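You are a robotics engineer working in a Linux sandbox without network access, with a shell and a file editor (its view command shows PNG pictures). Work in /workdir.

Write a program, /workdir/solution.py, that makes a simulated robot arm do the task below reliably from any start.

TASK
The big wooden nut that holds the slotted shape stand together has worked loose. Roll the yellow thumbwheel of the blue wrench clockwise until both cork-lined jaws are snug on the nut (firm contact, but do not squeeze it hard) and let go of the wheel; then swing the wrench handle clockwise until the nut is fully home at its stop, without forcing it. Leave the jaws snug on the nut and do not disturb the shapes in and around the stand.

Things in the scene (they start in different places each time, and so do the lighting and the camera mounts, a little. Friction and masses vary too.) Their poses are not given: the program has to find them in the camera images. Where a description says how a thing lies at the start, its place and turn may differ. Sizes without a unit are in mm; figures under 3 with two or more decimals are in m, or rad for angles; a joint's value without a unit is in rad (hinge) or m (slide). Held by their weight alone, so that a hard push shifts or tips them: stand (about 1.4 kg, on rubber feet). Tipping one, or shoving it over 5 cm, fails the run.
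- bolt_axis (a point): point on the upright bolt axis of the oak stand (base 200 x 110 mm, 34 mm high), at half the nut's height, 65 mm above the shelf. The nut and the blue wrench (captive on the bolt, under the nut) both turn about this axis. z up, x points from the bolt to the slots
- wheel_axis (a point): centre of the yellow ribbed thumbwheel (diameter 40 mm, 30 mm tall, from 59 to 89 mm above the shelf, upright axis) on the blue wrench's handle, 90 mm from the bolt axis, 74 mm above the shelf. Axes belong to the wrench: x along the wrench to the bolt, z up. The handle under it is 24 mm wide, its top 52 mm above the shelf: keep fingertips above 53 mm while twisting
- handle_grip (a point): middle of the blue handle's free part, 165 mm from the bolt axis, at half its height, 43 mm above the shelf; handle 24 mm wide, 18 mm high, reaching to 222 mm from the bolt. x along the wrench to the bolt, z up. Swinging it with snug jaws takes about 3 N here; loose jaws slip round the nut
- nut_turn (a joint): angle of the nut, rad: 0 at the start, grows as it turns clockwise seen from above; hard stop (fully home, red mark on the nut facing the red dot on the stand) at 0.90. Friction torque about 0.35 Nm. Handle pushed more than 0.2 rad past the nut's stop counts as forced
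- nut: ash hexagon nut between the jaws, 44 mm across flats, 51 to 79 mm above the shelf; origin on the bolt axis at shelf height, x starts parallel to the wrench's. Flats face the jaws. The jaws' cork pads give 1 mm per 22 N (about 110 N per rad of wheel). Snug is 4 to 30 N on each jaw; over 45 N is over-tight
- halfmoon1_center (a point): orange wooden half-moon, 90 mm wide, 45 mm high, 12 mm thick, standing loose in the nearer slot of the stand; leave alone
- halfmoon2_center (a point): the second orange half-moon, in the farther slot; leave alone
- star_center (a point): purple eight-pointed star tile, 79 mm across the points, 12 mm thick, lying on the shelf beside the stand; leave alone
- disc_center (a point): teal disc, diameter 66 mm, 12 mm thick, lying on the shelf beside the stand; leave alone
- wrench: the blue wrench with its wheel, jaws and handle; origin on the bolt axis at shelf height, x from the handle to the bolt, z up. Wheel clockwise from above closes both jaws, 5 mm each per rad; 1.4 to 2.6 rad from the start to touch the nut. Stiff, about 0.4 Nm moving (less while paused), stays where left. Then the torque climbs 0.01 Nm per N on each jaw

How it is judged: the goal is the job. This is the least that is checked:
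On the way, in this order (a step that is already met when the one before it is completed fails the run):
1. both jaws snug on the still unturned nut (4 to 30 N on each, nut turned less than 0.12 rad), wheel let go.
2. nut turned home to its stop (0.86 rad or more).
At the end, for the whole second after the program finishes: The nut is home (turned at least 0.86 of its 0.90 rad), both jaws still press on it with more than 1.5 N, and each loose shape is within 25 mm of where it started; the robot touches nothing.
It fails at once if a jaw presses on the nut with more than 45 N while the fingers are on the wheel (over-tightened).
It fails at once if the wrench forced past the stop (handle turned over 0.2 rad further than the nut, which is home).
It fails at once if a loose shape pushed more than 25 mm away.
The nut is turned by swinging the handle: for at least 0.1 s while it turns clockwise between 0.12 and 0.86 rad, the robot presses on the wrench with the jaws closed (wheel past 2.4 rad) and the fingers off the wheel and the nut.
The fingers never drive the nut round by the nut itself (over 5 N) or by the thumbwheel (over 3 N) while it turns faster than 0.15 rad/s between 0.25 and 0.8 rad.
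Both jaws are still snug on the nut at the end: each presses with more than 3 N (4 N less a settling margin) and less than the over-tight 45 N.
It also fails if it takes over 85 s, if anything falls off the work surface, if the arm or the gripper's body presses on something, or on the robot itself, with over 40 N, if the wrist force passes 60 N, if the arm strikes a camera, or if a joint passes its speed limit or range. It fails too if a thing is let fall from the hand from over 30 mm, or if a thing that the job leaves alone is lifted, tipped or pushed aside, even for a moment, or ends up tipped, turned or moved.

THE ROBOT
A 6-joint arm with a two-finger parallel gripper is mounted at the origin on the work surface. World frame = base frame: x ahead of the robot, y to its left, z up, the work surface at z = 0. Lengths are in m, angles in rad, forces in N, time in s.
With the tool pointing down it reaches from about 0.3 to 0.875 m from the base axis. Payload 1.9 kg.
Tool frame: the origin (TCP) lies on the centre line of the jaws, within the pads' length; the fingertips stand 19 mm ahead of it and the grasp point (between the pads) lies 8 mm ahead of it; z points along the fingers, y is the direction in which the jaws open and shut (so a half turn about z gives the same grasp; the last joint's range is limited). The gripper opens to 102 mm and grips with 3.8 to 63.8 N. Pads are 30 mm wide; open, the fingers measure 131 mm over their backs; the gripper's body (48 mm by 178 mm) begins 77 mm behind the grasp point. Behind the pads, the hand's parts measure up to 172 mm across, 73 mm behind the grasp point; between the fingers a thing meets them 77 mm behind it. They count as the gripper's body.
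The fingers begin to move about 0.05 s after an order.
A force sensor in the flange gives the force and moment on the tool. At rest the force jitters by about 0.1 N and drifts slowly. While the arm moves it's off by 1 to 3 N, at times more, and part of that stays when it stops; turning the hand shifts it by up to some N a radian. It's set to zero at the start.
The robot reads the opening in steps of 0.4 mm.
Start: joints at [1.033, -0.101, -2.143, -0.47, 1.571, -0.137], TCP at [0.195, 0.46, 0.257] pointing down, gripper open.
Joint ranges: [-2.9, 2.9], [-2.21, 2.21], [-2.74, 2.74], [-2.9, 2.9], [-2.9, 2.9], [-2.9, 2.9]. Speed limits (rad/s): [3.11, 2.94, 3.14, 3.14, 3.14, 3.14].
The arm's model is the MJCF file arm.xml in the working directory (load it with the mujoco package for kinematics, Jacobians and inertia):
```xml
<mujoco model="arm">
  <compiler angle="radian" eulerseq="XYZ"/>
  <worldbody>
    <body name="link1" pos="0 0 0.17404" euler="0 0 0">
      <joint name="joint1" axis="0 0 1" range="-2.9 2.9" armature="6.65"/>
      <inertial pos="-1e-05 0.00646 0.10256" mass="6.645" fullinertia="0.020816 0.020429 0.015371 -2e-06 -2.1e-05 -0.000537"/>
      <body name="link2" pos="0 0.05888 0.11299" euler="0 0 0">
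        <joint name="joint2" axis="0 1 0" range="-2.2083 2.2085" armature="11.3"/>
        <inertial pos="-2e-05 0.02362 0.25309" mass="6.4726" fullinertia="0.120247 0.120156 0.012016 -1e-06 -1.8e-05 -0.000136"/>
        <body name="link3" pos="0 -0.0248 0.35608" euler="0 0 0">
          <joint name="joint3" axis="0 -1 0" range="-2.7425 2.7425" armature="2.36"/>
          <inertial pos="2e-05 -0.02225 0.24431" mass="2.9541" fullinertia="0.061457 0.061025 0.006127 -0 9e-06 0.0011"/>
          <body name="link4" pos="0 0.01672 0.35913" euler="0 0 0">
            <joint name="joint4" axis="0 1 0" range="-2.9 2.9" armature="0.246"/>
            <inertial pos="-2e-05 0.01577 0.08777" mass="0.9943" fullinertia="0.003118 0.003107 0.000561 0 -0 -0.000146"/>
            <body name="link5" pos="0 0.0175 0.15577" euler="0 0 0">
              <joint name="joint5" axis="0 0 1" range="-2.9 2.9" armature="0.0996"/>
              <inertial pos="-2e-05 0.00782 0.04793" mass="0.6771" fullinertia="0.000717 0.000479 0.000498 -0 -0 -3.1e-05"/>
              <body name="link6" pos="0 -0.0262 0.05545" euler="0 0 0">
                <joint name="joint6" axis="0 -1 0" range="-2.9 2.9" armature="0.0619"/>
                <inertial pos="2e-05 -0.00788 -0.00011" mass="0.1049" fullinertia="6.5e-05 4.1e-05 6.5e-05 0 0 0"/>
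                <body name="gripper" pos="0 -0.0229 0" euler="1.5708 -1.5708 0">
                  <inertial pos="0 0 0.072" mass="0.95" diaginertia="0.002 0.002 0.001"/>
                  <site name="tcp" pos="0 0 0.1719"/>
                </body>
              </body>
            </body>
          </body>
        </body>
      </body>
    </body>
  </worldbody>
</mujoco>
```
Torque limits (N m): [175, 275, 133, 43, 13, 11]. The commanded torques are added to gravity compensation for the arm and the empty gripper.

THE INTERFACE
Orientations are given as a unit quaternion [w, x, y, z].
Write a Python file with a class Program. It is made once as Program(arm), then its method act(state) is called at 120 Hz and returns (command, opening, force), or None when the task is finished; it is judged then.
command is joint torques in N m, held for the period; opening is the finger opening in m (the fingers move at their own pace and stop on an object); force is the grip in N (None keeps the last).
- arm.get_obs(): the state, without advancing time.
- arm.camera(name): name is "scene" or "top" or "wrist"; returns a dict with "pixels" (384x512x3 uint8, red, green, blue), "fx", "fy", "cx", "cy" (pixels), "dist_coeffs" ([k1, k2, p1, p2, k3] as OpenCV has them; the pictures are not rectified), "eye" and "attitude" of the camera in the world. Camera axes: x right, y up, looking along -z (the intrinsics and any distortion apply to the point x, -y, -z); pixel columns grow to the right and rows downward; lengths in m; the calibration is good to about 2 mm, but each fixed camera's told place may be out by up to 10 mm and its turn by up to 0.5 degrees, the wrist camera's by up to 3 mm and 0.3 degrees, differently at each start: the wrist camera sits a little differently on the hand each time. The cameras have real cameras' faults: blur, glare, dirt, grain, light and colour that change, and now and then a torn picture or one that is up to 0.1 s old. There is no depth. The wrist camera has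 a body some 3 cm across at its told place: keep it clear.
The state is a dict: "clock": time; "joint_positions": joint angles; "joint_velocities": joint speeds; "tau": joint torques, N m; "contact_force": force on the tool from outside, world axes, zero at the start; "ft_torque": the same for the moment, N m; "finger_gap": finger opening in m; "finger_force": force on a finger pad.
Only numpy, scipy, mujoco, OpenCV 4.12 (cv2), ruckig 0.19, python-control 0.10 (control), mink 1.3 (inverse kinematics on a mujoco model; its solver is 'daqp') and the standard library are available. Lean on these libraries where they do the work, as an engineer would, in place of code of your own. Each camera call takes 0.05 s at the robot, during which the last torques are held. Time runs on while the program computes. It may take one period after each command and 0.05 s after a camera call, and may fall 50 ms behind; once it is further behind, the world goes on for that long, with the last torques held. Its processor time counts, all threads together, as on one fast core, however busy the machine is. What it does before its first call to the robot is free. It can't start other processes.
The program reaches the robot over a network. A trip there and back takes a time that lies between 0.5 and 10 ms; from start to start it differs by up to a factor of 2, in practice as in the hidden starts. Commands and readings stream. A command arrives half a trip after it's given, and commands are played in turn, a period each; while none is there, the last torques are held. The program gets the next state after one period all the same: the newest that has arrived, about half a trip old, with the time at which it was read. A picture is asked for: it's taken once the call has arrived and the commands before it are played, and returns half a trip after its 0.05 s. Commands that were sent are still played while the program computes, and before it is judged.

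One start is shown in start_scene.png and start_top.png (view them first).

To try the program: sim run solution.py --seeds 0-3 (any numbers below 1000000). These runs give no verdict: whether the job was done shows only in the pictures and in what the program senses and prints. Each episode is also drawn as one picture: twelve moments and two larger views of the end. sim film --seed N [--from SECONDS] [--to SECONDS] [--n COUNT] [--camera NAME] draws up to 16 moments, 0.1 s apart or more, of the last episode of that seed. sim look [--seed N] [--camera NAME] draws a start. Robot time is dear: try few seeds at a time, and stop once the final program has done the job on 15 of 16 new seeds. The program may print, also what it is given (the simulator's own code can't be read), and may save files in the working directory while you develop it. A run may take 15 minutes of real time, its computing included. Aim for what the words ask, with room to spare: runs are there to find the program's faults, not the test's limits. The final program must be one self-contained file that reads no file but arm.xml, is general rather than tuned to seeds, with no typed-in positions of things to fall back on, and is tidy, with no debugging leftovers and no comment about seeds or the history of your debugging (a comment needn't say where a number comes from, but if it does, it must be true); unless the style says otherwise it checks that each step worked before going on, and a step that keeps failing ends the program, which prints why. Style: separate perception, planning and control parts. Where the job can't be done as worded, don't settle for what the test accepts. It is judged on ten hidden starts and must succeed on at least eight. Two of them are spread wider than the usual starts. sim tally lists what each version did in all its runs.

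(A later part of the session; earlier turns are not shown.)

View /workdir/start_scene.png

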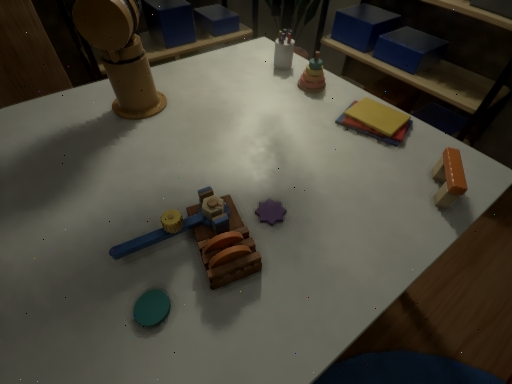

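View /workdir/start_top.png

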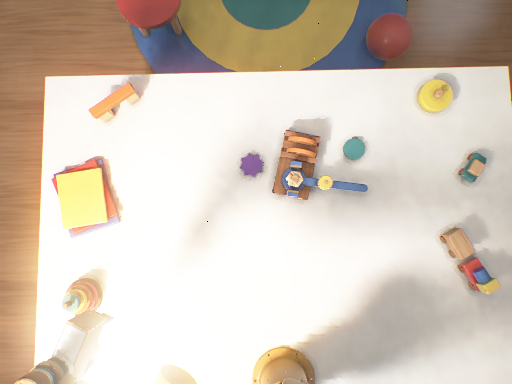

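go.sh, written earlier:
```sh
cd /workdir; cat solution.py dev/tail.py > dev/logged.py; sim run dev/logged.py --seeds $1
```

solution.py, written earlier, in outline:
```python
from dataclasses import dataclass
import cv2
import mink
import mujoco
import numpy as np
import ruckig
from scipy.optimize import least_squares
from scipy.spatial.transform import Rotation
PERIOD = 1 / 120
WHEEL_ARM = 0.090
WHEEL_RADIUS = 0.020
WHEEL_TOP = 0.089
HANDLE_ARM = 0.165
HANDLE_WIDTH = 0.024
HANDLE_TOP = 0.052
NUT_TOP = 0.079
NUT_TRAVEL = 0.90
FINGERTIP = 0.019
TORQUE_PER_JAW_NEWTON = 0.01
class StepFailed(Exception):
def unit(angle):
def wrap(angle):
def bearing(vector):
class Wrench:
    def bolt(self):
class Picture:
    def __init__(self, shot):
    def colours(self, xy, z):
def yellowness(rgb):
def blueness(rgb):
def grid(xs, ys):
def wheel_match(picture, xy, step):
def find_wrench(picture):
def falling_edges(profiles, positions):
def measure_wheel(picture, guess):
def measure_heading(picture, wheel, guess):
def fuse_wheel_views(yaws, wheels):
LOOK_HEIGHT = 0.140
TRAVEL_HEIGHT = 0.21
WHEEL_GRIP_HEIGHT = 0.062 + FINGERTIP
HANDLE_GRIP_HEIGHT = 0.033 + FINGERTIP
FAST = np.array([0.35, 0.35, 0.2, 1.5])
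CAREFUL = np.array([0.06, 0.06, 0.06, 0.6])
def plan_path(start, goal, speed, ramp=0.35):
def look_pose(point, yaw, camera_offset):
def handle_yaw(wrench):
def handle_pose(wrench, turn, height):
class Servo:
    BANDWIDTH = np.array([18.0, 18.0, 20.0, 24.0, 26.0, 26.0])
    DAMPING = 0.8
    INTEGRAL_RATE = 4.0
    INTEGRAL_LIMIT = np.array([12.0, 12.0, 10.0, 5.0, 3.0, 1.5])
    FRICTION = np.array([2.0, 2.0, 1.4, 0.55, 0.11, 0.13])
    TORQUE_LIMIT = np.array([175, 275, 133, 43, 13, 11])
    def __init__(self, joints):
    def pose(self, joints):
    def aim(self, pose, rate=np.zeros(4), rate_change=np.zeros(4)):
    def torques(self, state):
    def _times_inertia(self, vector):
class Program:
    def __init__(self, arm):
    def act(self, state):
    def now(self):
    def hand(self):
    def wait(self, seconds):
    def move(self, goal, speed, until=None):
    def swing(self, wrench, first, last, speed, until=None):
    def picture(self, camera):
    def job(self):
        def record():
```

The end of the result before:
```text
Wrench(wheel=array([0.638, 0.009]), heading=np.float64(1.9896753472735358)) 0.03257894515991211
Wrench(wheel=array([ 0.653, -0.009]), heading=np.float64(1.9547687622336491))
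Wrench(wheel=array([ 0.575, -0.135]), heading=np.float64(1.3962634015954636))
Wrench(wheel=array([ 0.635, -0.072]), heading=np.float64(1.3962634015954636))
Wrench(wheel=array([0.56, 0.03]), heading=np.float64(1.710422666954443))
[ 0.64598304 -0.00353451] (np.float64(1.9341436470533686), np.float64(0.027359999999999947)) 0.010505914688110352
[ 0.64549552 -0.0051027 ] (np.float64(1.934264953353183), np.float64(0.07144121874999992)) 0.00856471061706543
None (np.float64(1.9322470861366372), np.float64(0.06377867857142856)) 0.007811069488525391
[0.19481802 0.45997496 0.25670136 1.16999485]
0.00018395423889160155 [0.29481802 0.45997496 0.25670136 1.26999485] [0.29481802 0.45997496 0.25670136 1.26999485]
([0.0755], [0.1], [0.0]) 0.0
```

```bash
cd /workdir; bash dev/go.sh 1
cat > dev/plot.py <<'EOF'
import sys; sys.path.insert(0,'.')
from solution import *
import pickle,glob
import matplotlib; matplotlib.use('Agg'); import matplotlib.pyplot as plt
f=sorted(glob.glob('dev/log_*.pkl'))[int(sys.argv[1]) if len(sys.argv)>1 else -1]
log,pics,w=pickle.load(open(f,'rb'))
G=lambda k:np.array([l[k] for l in log])
t=G('clock'); f,a=plt.subplots(7,1,figsize=(18,16),sharex=True)
e=G('hand')-G('goal')
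a[0].plot(t,e*[1000,1000,1000,100]); a[0].legend(['x','y','z','yaw/10mrad']);a[0].set_ylim(-5,5)
a[1].plot(t,G('hand')*[1,1,5,.3]); a[2].plot(t,G('contact_force')); a[3].plot(t,G('ft_torque')[:,:2]); a[4].plot(t,G('ft_torque')[:,2]); a[5].plot(t,G('finger_gap')*1000);a[5].plot(t,G('finger_force'));a[6].plot(t,G('cmd'))
for x in a: x.grid()
plt.tight_layout();plt.savefig('dev/b.png',dpi=90)
ims=[c['pixels'][...,::-1] for c in pics if c['name']=='wrist'][1:]
while len(ims)%3: ims.append(ims[0]*0)
cv2.imwrite('dev/a.png',np.vstack([np.hstack(ims[i:i+3]) for i in range(0,len(ims),3)]))
EOF
python dev/plot.py
```

View /workdir/dev/a.png

View /workdir/dev/b.png

```text
seed 1: ran (51.8 s, 0.16 s of it while the program computed)
  peaks (forces smoothed over 0.04 s; joint_speed as a share of its limit): {'wrist_N': 9.5, 'joint_speed': 0.58}
  printed:
    Wrench(wheel=array([0.638, 0.009]), heading=np.float64(1.8849555921538759))
    [ 0.64583815 -0.00589417] (np.float64(1.9311717742835037), np.float64(0.13920719999999998))
    [ 0.64587047 -0.0034339 ] (np.float64(1.9314784535014546), np.float64(0.13920719999999998))
    [ 0.64847485 -0.00334576] (np.float64(1.9305092169992462), np.float64(0.0503246785714285))
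    Wrench(wheel=array([ 0.64722296, -0.00472362]), heading=np.float64(1.9312002131685435)) [-0.00128268  0.00132972] 5.118148284155577e-05
    dry 10.6833
    twist 20.4333 0.039208
    snug 27.4583 (np.float64(2.0330320069165593), np.float64(0.5592636248024779))
    handle 35.825 0.024128
    swung 43.7833
    dev/log_17992214132.pkl
seed 1 drawn, picture: /workdir/pics/film_2_1.png
1 run
```

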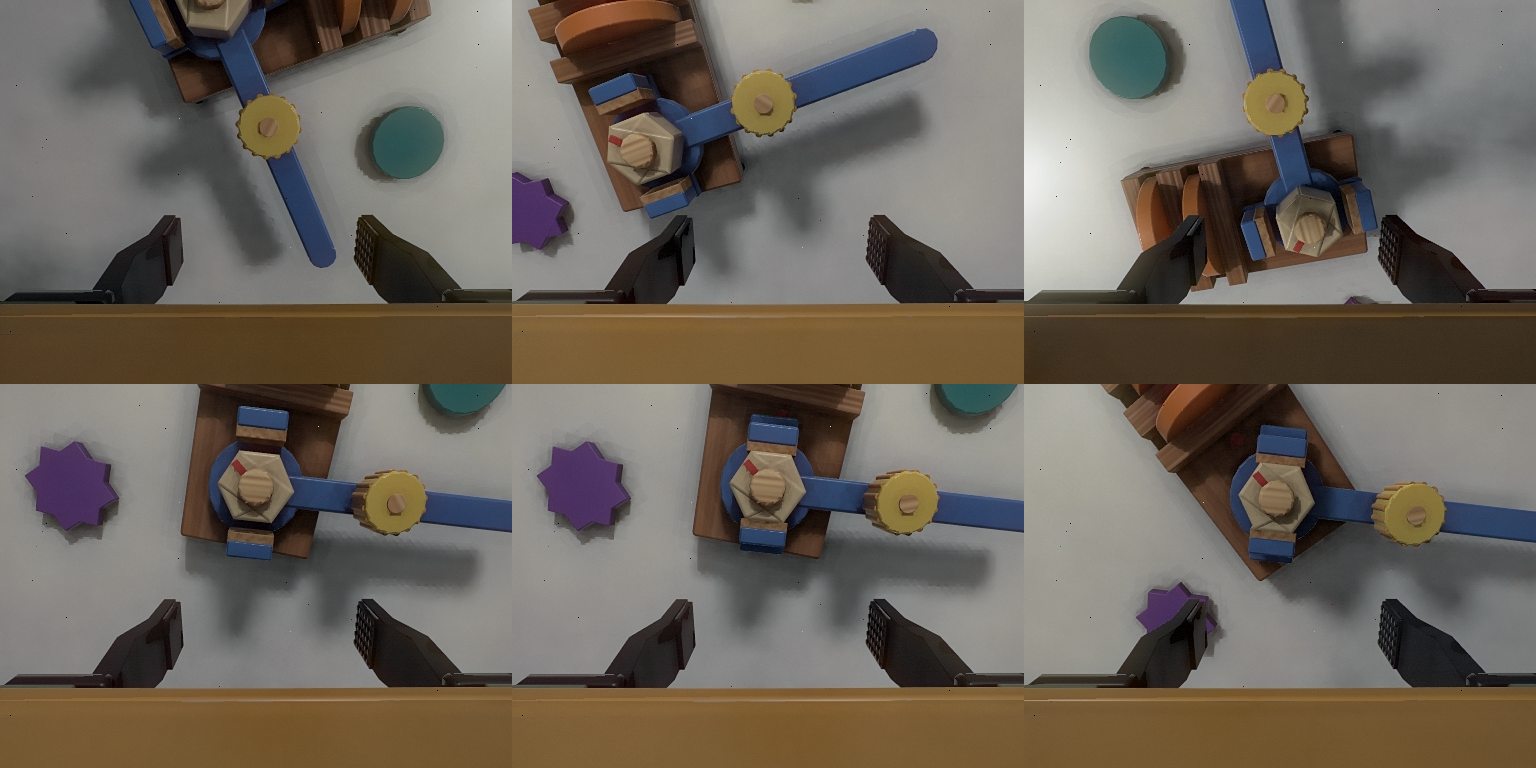

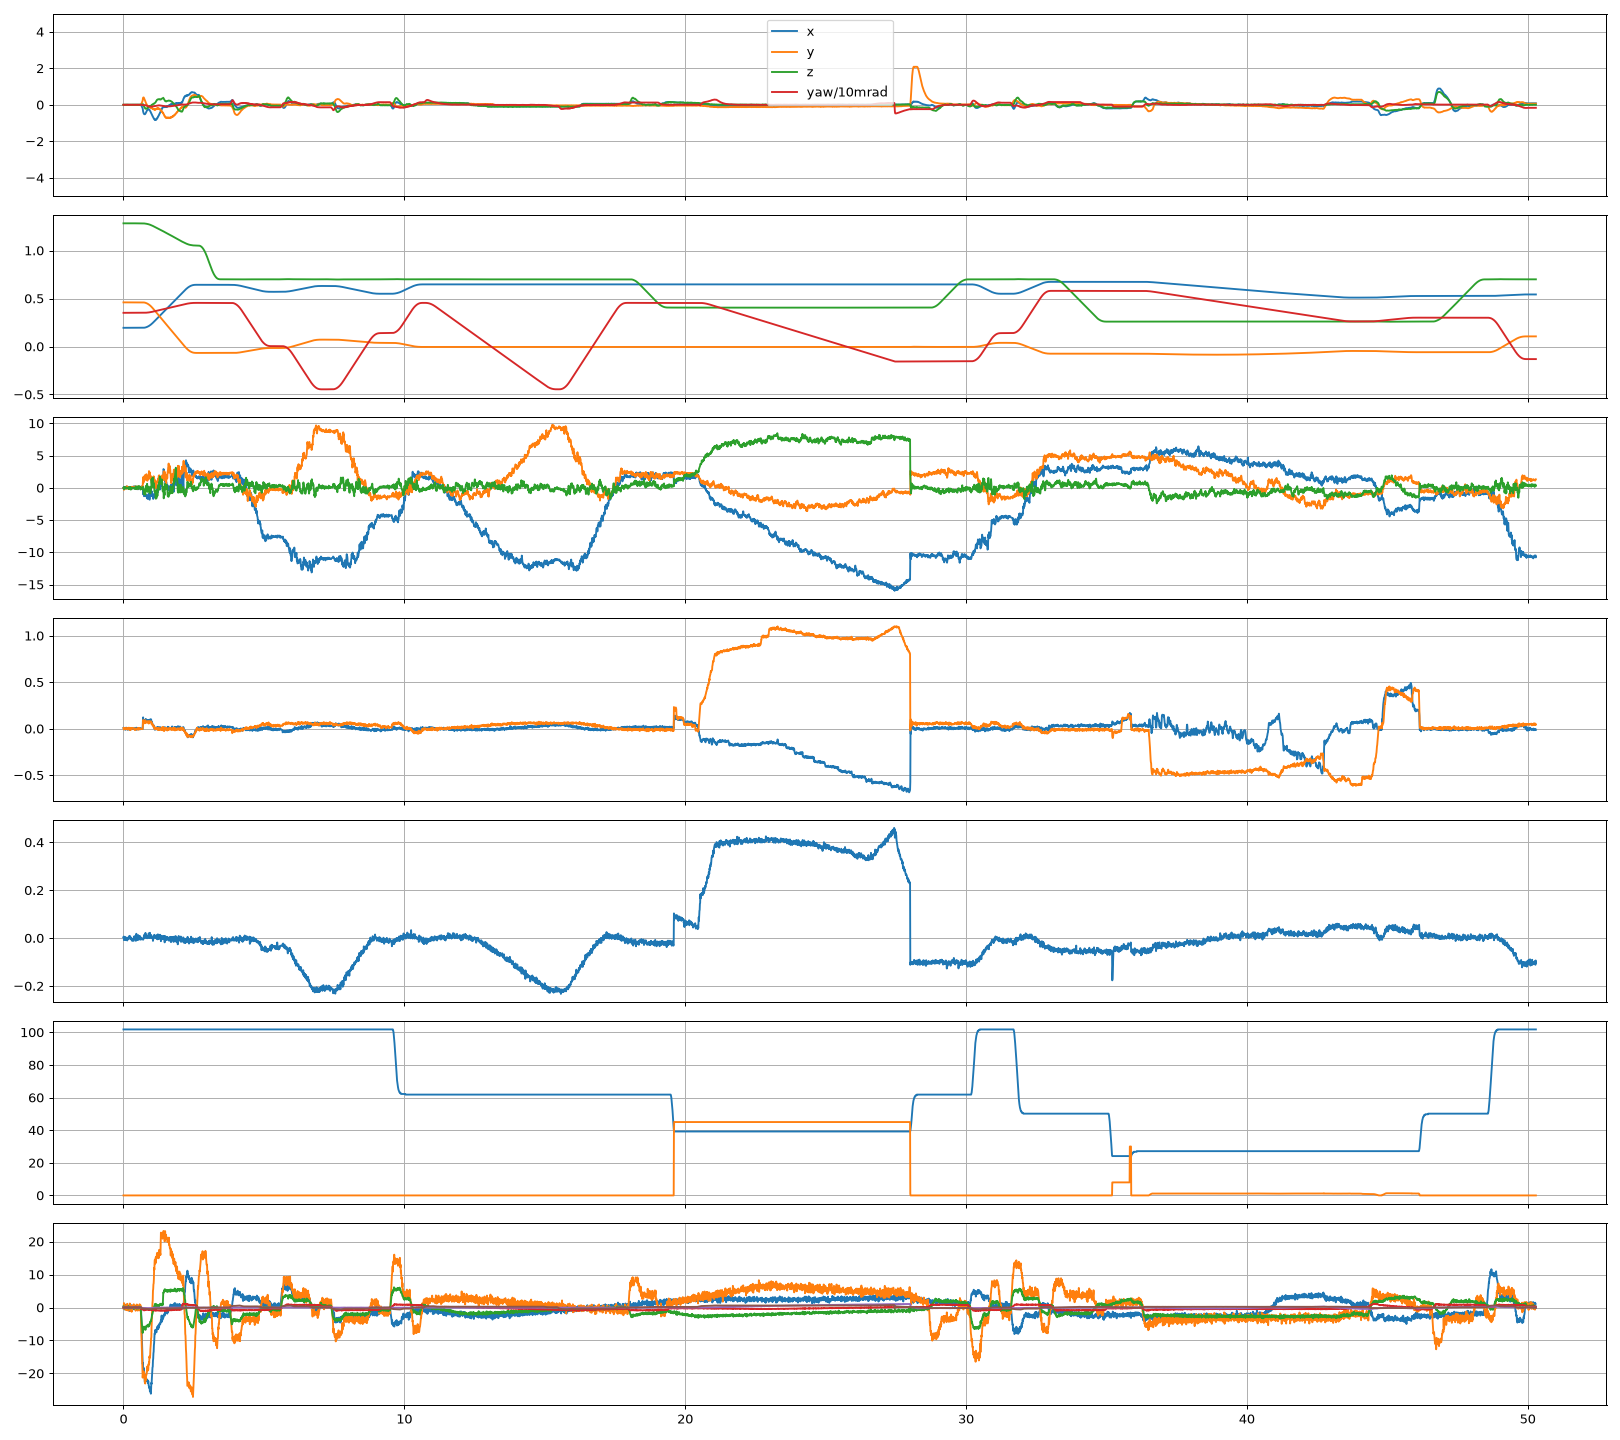

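```bash
cd /workdir; cat > dev/z.py <<'EOF'
import sys; sys.path.insert(0,'.')
from solution import *
import pickle,glob
import matplotlib; matplotlib.use('Agg'); import matplotlib.pyplot as plt
log,pics,w=pickle.load(open(sorted(glob.glob('dev/log_*.pkl'))[-1],'rb'))
w=Wrench(*w)
G=lambda k:np.array([l[k] for l in log])
t=G('clock');H=G('hand');M=G('ft_torque');F=G('contact_force')
d=(t>10.7)&(t<15.4); 
B=lambda X:np.array([np.polyval(np.polyfit(H[d,3],X[d,i],5),H[:,3]) for i in range(3)]).T
f,a=plt.subplots(4,2,figsize=(18,14))
s=(t>20)&(t<28.5)
a[0,0].plot(t[s],(M-B(M))[s,2]); a[1,0].plot(t[s],(M-B(M))[s,:2]);a[2,0].plot(t[s],(F-B(F))[s]); a[3,0].plot(H[(t<19),3],M[t<19,2],'.',ms=2)
s=(t>35.9)&(t<46.5); turn=handle_yaw(w)-H[:,3]
al=unit(w.heading-turn); ac=unit(w.heading-turn+np.pi/2)
a[0,1].plot(turn[s],(M[:,:2]*al).sum(1)[s]);a[0,1].plot(turn[s],(M[:,:2]*ac).sum(1)[s]); a[0,1].plot(turn[s],M[s,2])
a[1,1].plot(turn[s],G('finger_force')[s]); a[2,1].plot(turn[s],((F-B(F))[:,:2]*ac).sum(1)[s]);a[2,1].plot(turn[s],F[s,2]); a[3,1].plot(turn[s],G('finger_gap')[s])
for x in a.flat: x.grid()
plt.tight_layout();plt.savefig('dev/b.png',dpi=90)
o=np.arange(-.06,.06,.0002); ims=[]
for c in pics[-3:]:
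    ims.append(Picture(c).colours(w.bolt+grid(-o,-o),NUT_TOP))
cv2.imwrite('dev/a.png',np.nan_to_num(np.hstack(ims))[...,::-1]*170)
EOF
python dev/z.py
```

View /workdir/dev/a.png

View /workdir/dev/b.png

```text
[ WARN:0@1.208] global loadsave.cpp:1063 imwrite_ Unsupported depth image for selected encoder is fallbacked to CV_8U.
```

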